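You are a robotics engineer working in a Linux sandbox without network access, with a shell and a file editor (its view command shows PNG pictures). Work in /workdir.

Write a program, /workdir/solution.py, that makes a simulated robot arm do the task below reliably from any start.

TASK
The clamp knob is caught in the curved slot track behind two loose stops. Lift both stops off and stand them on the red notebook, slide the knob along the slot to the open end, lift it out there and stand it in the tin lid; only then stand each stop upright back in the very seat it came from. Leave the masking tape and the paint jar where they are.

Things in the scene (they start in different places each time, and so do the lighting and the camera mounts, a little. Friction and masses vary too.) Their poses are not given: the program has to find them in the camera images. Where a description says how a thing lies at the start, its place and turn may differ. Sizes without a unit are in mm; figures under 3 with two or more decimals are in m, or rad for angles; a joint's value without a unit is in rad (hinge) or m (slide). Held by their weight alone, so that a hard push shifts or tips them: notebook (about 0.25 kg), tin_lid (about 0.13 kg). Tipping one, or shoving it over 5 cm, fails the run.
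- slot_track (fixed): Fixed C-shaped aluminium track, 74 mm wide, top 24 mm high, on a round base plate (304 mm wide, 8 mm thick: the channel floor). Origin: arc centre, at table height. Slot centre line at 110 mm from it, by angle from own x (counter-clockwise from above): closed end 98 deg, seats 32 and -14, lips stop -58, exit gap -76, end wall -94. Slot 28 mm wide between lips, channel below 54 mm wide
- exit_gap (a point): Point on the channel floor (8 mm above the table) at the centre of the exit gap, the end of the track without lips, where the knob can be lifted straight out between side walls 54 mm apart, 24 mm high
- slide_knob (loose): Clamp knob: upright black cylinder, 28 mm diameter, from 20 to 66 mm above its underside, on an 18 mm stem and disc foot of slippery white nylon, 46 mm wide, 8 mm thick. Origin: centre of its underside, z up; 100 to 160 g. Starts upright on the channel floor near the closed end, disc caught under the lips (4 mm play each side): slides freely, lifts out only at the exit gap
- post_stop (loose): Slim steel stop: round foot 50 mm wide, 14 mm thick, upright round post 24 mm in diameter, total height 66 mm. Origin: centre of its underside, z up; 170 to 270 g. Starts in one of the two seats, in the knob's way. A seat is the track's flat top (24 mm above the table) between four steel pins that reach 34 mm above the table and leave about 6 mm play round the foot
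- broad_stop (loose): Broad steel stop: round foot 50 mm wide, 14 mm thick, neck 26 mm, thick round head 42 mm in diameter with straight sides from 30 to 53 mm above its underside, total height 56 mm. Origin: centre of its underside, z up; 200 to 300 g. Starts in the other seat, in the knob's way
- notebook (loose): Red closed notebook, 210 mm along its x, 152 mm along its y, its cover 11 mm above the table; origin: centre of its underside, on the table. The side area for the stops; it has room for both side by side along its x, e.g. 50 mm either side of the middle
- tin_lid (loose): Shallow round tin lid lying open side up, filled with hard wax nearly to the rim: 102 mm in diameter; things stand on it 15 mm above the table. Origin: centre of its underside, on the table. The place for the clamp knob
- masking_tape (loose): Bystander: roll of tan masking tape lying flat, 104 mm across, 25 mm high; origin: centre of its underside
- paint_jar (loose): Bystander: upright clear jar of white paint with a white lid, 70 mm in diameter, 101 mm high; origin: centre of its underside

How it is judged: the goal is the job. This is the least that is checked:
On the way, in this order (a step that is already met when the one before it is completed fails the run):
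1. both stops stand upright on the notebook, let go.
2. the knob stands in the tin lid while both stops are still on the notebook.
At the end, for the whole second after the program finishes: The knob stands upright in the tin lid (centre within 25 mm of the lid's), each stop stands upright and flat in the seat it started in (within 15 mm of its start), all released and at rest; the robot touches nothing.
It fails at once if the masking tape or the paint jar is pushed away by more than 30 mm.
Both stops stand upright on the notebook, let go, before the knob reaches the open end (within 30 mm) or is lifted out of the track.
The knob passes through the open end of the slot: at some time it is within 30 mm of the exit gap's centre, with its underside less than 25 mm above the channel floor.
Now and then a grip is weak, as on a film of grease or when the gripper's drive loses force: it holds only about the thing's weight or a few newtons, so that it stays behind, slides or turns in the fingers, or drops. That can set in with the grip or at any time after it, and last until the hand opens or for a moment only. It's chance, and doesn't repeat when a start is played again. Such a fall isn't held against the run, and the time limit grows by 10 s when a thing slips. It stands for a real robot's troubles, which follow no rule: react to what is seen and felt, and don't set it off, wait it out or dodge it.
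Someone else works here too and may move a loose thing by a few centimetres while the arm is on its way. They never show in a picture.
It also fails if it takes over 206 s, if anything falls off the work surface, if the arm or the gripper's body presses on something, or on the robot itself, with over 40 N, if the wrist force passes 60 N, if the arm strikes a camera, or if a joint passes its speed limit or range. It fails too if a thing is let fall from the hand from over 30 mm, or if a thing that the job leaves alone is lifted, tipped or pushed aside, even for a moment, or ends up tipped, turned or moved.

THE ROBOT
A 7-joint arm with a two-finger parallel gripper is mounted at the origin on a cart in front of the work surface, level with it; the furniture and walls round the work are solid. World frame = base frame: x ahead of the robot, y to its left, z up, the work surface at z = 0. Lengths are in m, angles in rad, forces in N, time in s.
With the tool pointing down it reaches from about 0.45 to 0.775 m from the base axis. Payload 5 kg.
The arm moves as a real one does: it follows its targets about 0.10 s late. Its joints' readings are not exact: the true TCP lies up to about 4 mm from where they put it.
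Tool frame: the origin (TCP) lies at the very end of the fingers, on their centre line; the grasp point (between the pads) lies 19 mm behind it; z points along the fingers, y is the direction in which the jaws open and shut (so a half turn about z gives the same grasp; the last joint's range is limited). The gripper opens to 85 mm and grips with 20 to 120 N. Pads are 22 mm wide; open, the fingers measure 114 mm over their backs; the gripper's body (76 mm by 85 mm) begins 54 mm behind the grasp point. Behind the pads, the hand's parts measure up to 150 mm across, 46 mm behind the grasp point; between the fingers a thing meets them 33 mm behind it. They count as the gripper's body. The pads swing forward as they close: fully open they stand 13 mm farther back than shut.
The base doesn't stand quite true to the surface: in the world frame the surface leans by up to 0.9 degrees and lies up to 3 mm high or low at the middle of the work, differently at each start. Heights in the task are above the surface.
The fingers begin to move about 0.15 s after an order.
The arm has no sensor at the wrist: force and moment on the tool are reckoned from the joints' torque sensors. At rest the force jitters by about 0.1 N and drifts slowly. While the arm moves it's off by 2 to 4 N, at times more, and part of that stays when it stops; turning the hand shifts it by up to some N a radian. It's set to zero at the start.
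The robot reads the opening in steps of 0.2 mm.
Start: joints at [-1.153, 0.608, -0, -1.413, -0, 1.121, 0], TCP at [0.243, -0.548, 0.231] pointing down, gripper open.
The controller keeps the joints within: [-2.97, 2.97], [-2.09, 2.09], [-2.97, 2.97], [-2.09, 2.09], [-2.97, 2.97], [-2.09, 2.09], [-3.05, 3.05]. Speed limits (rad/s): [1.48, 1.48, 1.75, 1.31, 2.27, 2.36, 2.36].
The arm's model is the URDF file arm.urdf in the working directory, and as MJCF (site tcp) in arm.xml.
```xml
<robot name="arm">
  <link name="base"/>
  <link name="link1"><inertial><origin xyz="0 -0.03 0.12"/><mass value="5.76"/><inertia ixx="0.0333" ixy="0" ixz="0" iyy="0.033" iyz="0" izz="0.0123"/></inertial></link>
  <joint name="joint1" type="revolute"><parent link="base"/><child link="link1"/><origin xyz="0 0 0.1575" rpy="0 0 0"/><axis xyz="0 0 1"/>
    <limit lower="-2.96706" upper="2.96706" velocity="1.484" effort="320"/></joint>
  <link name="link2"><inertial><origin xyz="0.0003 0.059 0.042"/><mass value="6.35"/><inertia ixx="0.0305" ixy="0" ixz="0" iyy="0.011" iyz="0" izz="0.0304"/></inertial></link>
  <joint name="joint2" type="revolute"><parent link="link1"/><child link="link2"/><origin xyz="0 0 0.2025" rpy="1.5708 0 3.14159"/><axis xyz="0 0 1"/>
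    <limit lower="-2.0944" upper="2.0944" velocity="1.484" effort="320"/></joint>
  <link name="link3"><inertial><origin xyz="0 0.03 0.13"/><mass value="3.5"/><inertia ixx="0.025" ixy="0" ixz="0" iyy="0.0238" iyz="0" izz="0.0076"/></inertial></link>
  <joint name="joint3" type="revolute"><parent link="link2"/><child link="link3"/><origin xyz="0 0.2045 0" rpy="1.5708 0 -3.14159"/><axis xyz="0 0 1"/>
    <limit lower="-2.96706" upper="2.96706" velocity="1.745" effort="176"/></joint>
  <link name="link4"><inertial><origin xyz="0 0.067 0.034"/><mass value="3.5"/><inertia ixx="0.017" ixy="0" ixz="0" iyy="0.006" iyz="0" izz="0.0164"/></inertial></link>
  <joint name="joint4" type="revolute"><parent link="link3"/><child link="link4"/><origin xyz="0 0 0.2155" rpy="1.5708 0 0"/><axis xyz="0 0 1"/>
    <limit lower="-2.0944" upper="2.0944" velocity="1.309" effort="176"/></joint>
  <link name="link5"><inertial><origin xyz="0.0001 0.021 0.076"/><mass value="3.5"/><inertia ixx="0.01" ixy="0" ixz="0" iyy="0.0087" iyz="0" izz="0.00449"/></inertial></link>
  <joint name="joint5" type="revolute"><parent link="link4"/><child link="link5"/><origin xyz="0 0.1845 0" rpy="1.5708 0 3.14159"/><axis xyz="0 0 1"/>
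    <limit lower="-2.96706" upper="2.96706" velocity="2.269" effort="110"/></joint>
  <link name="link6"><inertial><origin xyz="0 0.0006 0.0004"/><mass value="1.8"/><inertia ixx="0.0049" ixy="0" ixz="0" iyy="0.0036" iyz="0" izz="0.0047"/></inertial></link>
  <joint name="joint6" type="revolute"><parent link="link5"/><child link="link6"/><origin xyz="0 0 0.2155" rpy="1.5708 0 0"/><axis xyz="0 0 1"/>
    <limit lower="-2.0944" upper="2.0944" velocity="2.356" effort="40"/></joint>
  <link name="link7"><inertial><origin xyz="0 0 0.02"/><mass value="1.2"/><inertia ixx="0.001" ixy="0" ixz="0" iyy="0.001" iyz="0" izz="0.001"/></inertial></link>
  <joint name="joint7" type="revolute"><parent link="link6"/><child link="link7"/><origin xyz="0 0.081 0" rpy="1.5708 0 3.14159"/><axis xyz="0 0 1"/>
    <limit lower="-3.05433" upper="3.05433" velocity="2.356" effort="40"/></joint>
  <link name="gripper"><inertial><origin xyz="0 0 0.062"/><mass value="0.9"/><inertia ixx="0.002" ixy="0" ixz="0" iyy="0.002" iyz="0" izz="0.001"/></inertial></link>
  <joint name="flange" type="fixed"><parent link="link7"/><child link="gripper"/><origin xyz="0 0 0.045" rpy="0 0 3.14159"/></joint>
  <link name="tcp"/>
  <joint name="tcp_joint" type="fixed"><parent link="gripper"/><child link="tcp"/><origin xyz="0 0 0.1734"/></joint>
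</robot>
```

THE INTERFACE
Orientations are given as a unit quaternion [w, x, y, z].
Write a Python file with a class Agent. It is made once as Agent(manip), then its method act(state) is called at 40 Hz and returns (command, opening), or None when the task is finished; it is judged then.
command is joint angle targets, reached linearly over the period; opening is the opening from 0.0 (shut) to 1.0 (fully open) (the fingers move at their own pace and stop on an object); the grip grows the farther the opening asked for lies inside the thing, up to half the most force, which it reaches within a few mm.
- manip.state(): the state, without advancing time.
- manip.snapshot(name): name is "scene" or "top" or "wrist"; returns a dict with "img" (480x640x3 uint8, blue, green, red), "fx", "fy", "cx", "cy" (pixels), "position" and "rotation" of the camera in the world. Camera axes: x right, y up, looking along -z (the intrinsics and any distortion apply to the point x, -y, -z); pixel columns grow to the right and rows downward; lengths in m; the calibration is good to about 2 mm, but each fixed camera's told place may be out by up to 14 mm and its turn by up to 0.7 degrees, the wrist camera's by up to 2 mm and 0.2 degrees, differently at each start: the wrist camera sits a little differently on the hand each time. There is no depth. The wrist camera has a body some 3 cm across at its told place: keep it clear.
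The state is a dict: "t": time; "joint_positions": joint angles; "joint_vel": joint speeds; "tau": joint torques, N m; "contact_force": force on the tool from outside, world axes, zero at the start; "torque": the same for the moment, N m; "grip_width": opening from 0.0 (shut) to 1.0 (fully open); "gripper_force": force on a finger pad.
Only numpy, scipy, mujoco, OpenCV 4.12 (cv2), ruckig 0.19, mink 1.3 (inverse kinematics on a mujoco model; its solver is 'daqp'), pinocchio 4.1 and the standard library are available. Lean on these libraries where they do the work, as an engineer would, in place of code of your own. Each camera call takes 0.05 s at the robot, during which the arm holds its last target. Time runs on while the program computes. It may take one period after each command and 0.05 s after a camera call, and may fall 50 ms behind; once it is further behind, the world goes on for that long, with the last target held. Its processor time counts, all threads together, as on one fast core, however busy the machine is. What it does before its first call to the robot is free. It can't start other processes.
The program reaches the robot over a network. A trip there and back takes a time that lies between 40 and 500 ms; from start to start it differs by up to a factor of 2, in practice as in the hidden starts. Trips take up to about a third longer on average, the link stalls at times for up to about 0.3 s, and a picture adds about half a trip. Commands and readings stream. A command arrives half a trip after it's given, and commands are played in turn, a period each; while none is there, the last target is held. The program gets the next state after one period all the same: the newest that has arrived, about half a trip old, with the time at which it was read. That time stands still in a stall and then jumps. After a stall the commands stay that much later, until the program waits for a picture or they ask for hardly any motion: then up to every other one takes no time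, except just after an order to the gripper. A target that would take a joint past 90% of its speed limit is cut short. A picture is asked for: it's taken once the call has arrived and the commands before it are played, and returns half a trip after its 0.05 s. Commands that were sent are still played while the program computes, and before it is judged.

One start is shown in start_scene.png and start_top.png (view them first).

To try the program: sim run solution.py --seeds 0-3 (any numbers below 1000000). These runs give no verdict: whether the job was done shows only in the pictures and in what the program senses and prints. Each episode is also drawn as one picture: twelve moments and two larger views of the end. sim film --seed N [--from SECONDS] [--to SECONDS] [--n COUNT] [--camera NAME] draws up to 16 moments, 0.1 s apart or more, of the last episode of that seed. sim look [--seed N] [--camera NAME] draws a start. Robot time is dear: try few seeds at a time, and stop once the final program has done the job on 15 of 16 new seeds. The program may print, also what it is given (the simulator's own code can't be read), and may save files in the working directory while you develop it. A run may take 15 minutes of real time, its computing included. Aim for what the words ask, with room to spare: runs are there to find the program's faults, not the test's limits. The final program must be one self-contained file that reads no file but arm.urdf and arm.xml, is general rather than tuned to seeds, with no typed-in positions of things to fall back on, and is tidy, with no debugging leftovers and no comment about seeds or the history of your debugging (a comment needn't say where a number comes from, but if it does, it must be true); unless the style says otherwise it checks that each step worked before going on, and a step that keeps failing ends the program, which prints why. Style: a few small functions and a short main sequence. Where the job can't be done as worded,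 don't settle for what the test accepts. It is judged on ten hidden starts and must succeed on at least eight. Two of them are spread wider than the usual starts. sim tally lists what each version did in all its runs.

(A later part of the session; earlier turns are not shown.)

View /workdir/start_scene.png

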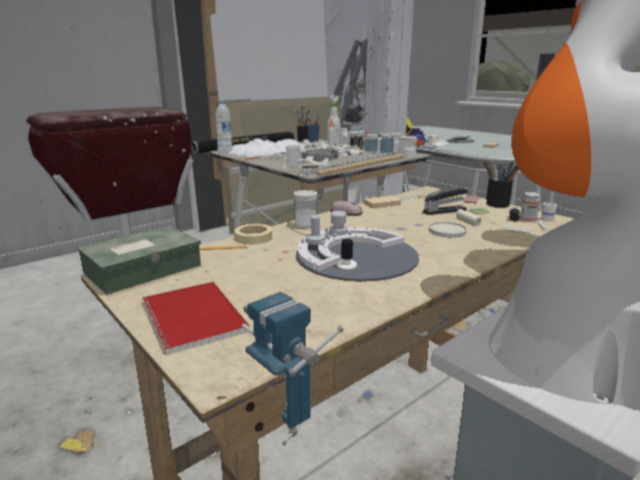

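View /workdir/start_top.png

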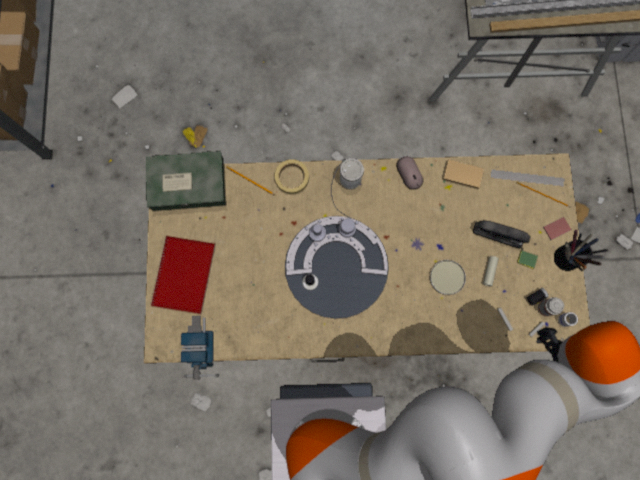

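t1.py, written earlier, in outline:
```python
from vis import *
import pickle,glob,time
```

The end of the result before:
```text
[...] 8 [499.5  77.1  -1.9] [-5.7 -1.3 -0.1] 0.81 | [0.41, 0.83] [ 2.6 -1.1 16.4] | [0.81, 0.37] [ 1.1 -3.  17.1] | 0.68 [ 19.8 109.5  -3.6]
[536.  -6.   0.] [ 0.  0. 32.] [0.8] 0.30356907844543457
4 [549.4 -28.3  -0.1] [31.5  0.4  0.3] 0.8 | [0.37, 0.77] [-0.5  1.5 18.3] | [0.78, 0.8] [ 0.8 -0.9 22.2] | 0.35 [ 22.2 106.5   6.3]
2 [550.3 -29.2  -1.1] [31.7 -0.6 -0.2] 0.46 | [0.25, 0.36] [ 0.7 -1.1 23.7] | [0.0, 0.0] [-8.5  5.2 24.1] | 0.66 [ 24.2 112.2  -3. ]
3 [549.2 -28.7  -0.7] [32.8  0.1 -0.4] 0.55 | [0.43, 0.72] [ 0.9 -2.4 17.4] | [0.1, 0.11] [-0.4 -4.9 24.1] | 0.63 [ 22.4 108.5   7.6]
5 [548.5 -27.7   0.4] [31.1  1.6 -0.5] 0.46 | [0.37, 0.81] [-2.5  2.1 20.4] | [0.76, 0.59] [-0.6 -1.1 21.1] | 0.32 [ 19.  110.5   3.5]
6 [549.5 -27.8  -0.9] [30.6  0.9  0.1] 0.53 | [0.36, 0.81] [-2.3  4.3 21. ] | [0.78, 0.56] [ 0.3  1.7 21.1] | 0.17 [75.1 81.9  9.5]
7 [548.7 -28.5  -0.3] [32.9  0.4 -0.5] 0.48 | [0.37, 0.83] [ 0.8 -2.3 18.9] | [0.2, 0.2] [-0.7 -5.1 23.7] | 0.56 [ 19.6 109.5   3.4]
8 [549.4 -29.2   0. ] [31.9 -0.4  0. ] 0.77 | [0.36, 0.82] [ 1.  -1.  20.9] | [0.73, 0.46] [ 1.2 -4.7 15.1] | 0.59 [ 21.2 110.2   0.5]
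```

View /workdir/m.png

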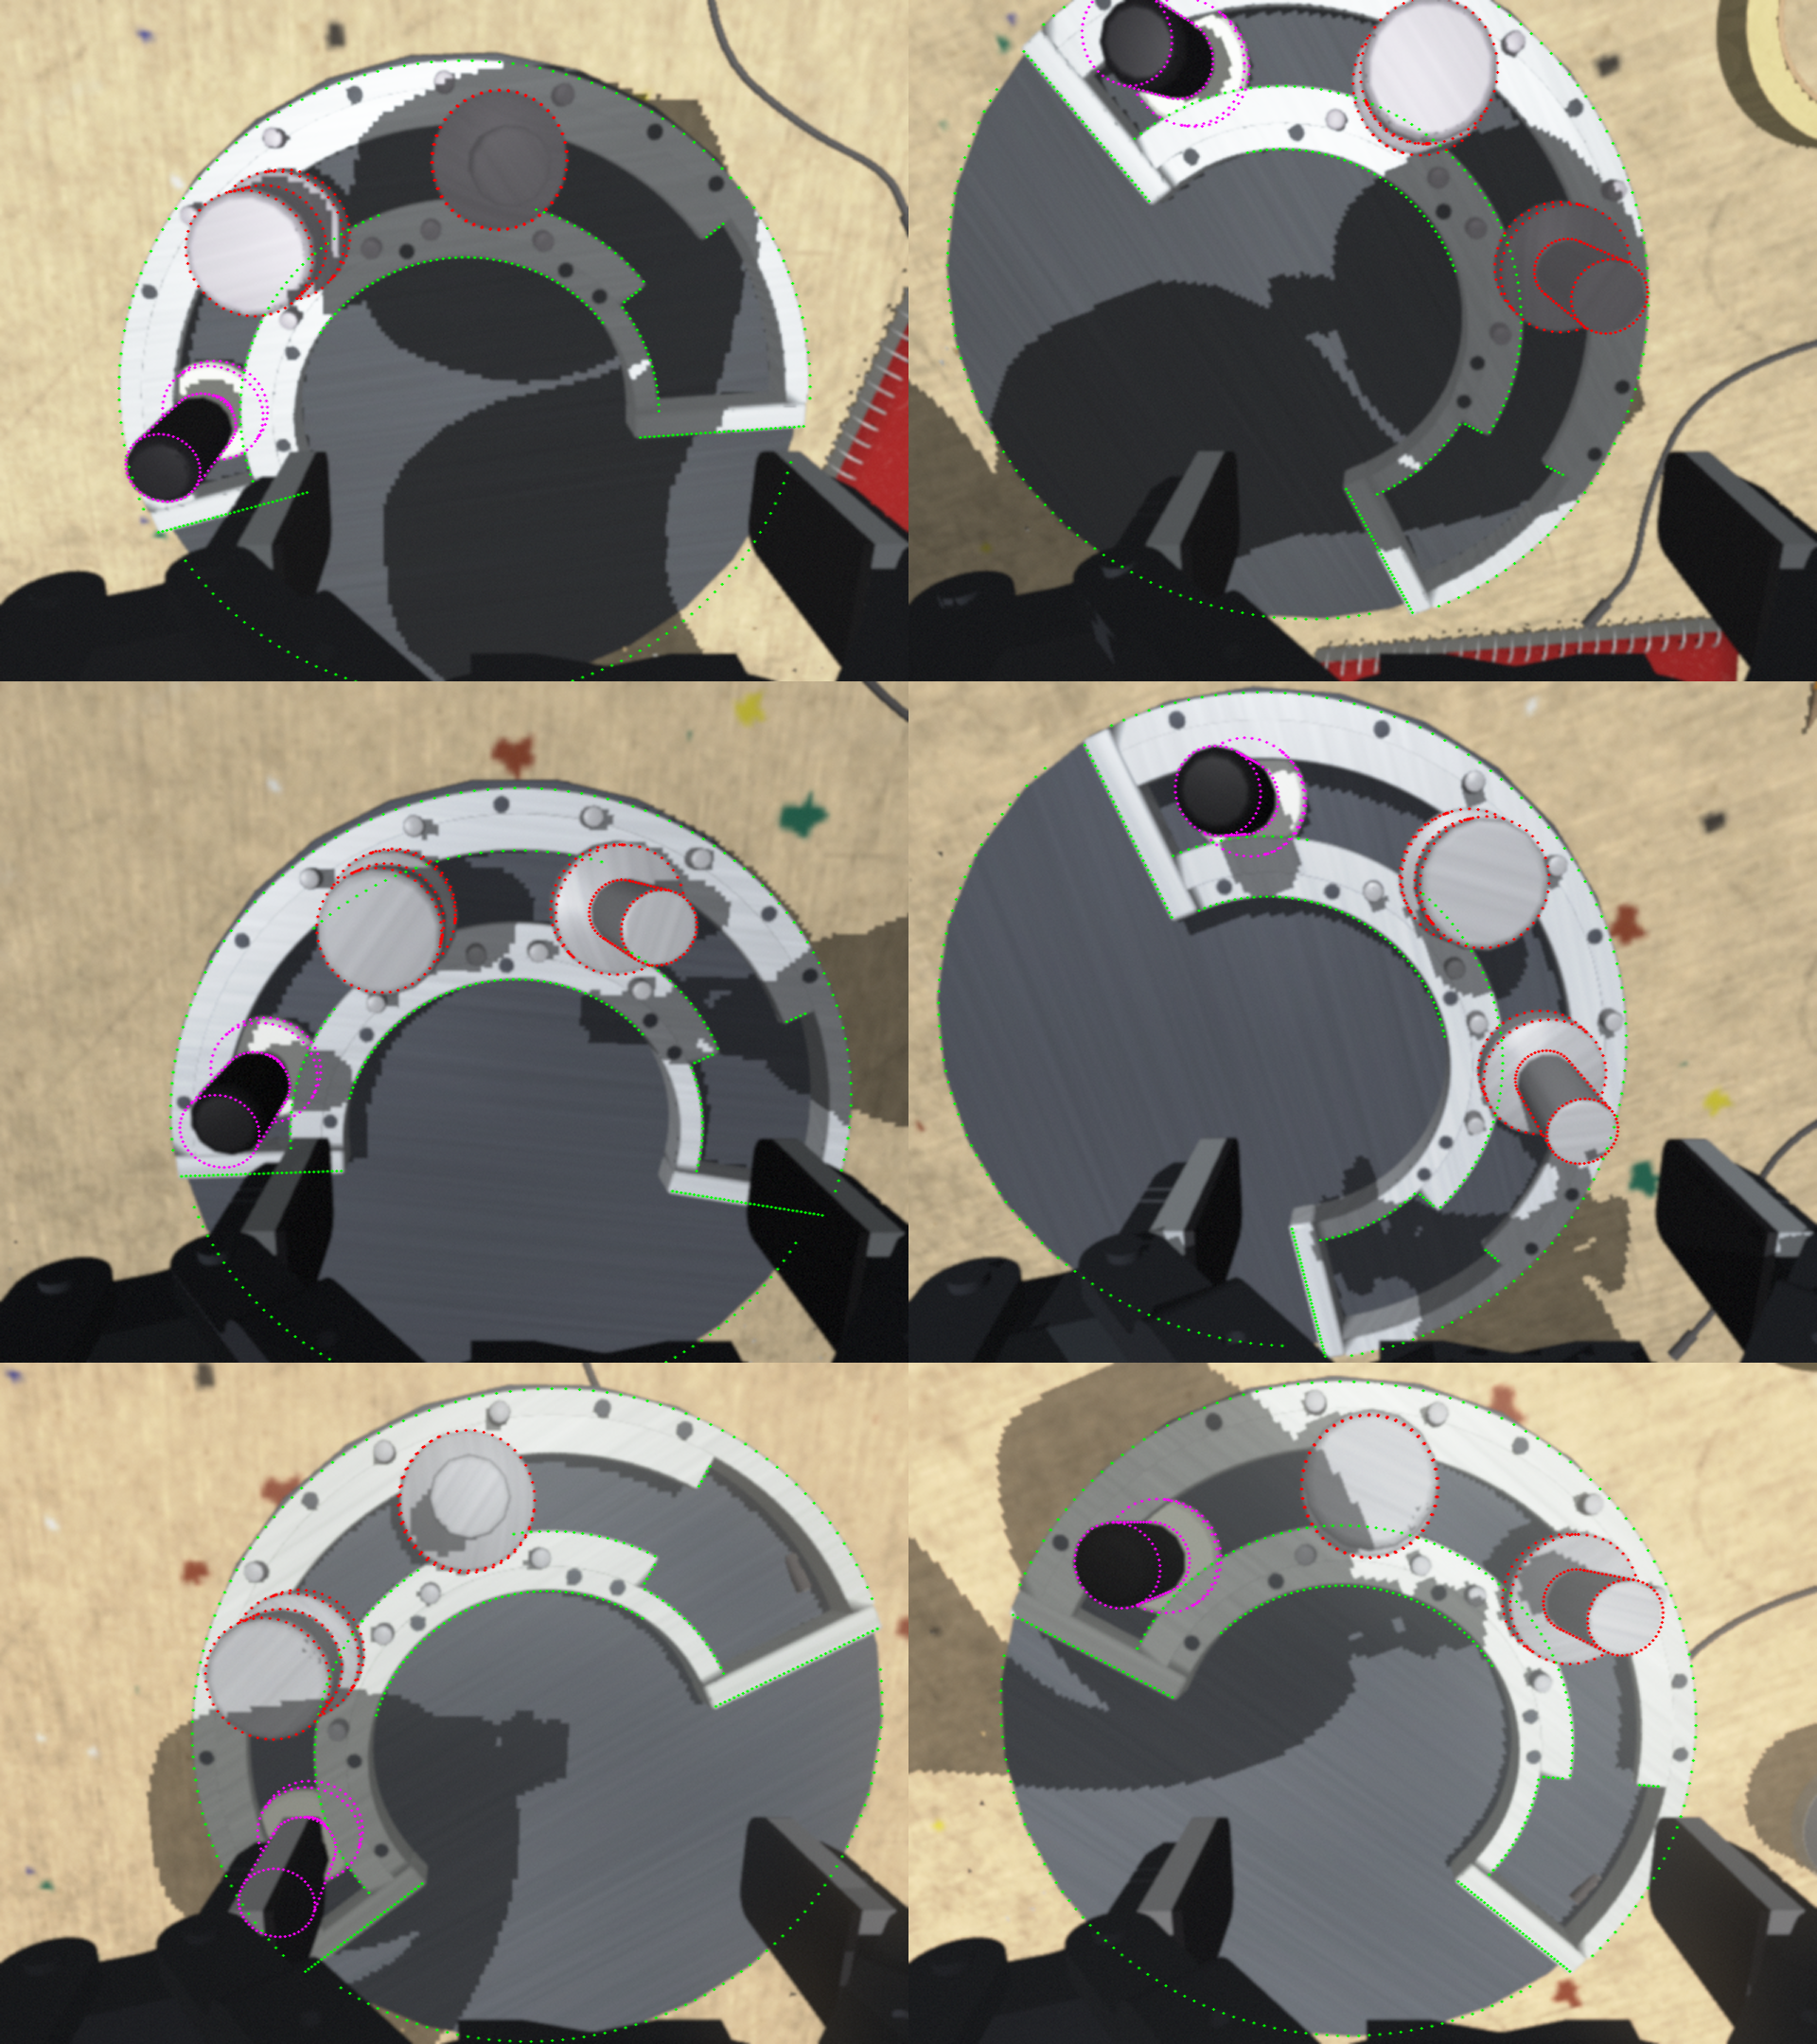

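```bash
cd /workdir; cat > t2.py <<'E'
from t1 import *
import mujoco
np.set_printoptions(precision=2)
crops=[]
for f in sorted(glob.glob('d/p1_*')):
    L=pickle.load(open(f,'rb'))[0]
    v=View(L[0]);p=search(v,PLATE,[Pose(np.array([.55,0,0]))],disc(.3,.004))
    p=search(v,TRACK,[Pose(p.p,turn(a)) for a in np.radians(np.arange(-180,180,2))],disc(.006,.002))
    V=[View(c) for c in L[2:9]]
    p=search(V[2],TRACK,[Pose(p.p,turn(a)@p.R) for a in np.radians(np.arange(-6,7,1))],disc(.04,.002));p,_=refine(V[2],TRACK,p,(10,10,5),1)
    gid=np.r_[0,np.cumsum(np.linalg.norm(np.diff(TRACK.points,axis=0),axis=1)>.008)];G=gid.max()+1
    obs=[]
    for v in V:
        q,_=refine(v,TRACK,p,(10,10,5),1)
        P,n=v.outline(TRACK,q);e,ok=nearest_edges(v,v.project(P),n,4)
        sh=np.where(np.sum(unit((v.eye-q.p)@q.R-TRACK.points)*TRACK.normals,1)<.03)[0]
        obs.append((v,sh[ok],e[ok],n[ok]))
    def res(x):
        R=Rotation.from_rotvec(x[3:6],degrees=True).as_matrix()@p.R;r=[]
        for v,i,e,n in obs:
            P=(TRACK.points[i]+TRACK.normals[i]*x[14+gid[i],None]*MM)@R.T+p.p+x[:3]*MM
            l=((P-v.eye)@v.R-x[6:9]*MM)@Rotation.from_rotvec(x[9:12],degrees=True).as_matrix()
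            u=l[:,:2]/l[:,2:];u=u*(1+x[13]/100+x[12]/100*(u**2).sum(1,keepdims=True))
            r.append(((u*v.focal+v.centre-e)*n).sum(1))
        return np.concatenate(r+[x*.05])
    s=least_squares(res,np.zeros(14+G),loss='cauchy',f_scale=.4);x=s.x
    print('pose',p.p*1e3+x[:3],(Rotation.from_rotvec(x[3:6],degrees=True)*Rotation.from_matrix(p.R)).as_euler('zyx',True),'cam',x[6:12],'k1,f %',x[12:14],'\n',x[14:],np.median(abs(s.fun)))
    for i,a,z in((5,80,.05),(1,80,.05),(4,32,.06),(3,-14,.06),(6,80,.05)):
        u=V[i].project(p.p+p.R@(.11*heading(np.radians(a))+z*UP))
        crops.append(cv2.resize(cv2.getRectSubPix(L[i+2]['img'],(170,170),tuple(np.clip(u,85,[555,395]))),None,fx=2.3,fy=2.3,interpolation=cv2.INTER_CUBIC))
cv2.imwrite('m.png',(np.vstack([np.hstack(crops[i:i+5]) for i in(0,5,10)])/255)**.7*255)
E
python3 t2.py
```

View /workdir/m.png

```text
pose [547.01  56.04  -1.48] [ 8.9  -0.78  0.2 ] cam [-1.87 -1.19 -0.76 -0.3   0.18 -0.52] k1,f % [-0.61 -0.25] 
 [ 0.27 -0.32 -0.37  0.32  0.    0.22 -0.93  0.17  1.13  0.14  1.7   0.34  0.5 ] 0.2262169071715325
pose [498.7   78.04  -1.53] [-5.36 -0.14  0.49] cam [-1.92 -3.12 -1.03 -0.35  0.05 -0.65] k1,f % [-1.1   0.42] 
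 [ 0.19 -0.45 -0.61  0.21 -0.    0.07 -0.98 -0.    1.05 -0.    1.53 -0.09  0.49] 0.20468757082708336
pose [550.53 -28.76   0.44] [32.25  0.61 -0.15] cam [ 0.38 -2.02  0.02 -0.24  0.   -0.45] k1,f % [-0.88  0.  ] 
 [-0.09 -0.47 -0.55  0.07 -0.   -0.1  -1.04 -0.19  0.98 -0.52  1.24 -0.03  0.38] 0.17970466554050518
[ WARN:0@4.945] global loadsave.cpp:1063 imwrite_ Unsupported depth image for selected encoder is fallbacked to CV_8U.
```

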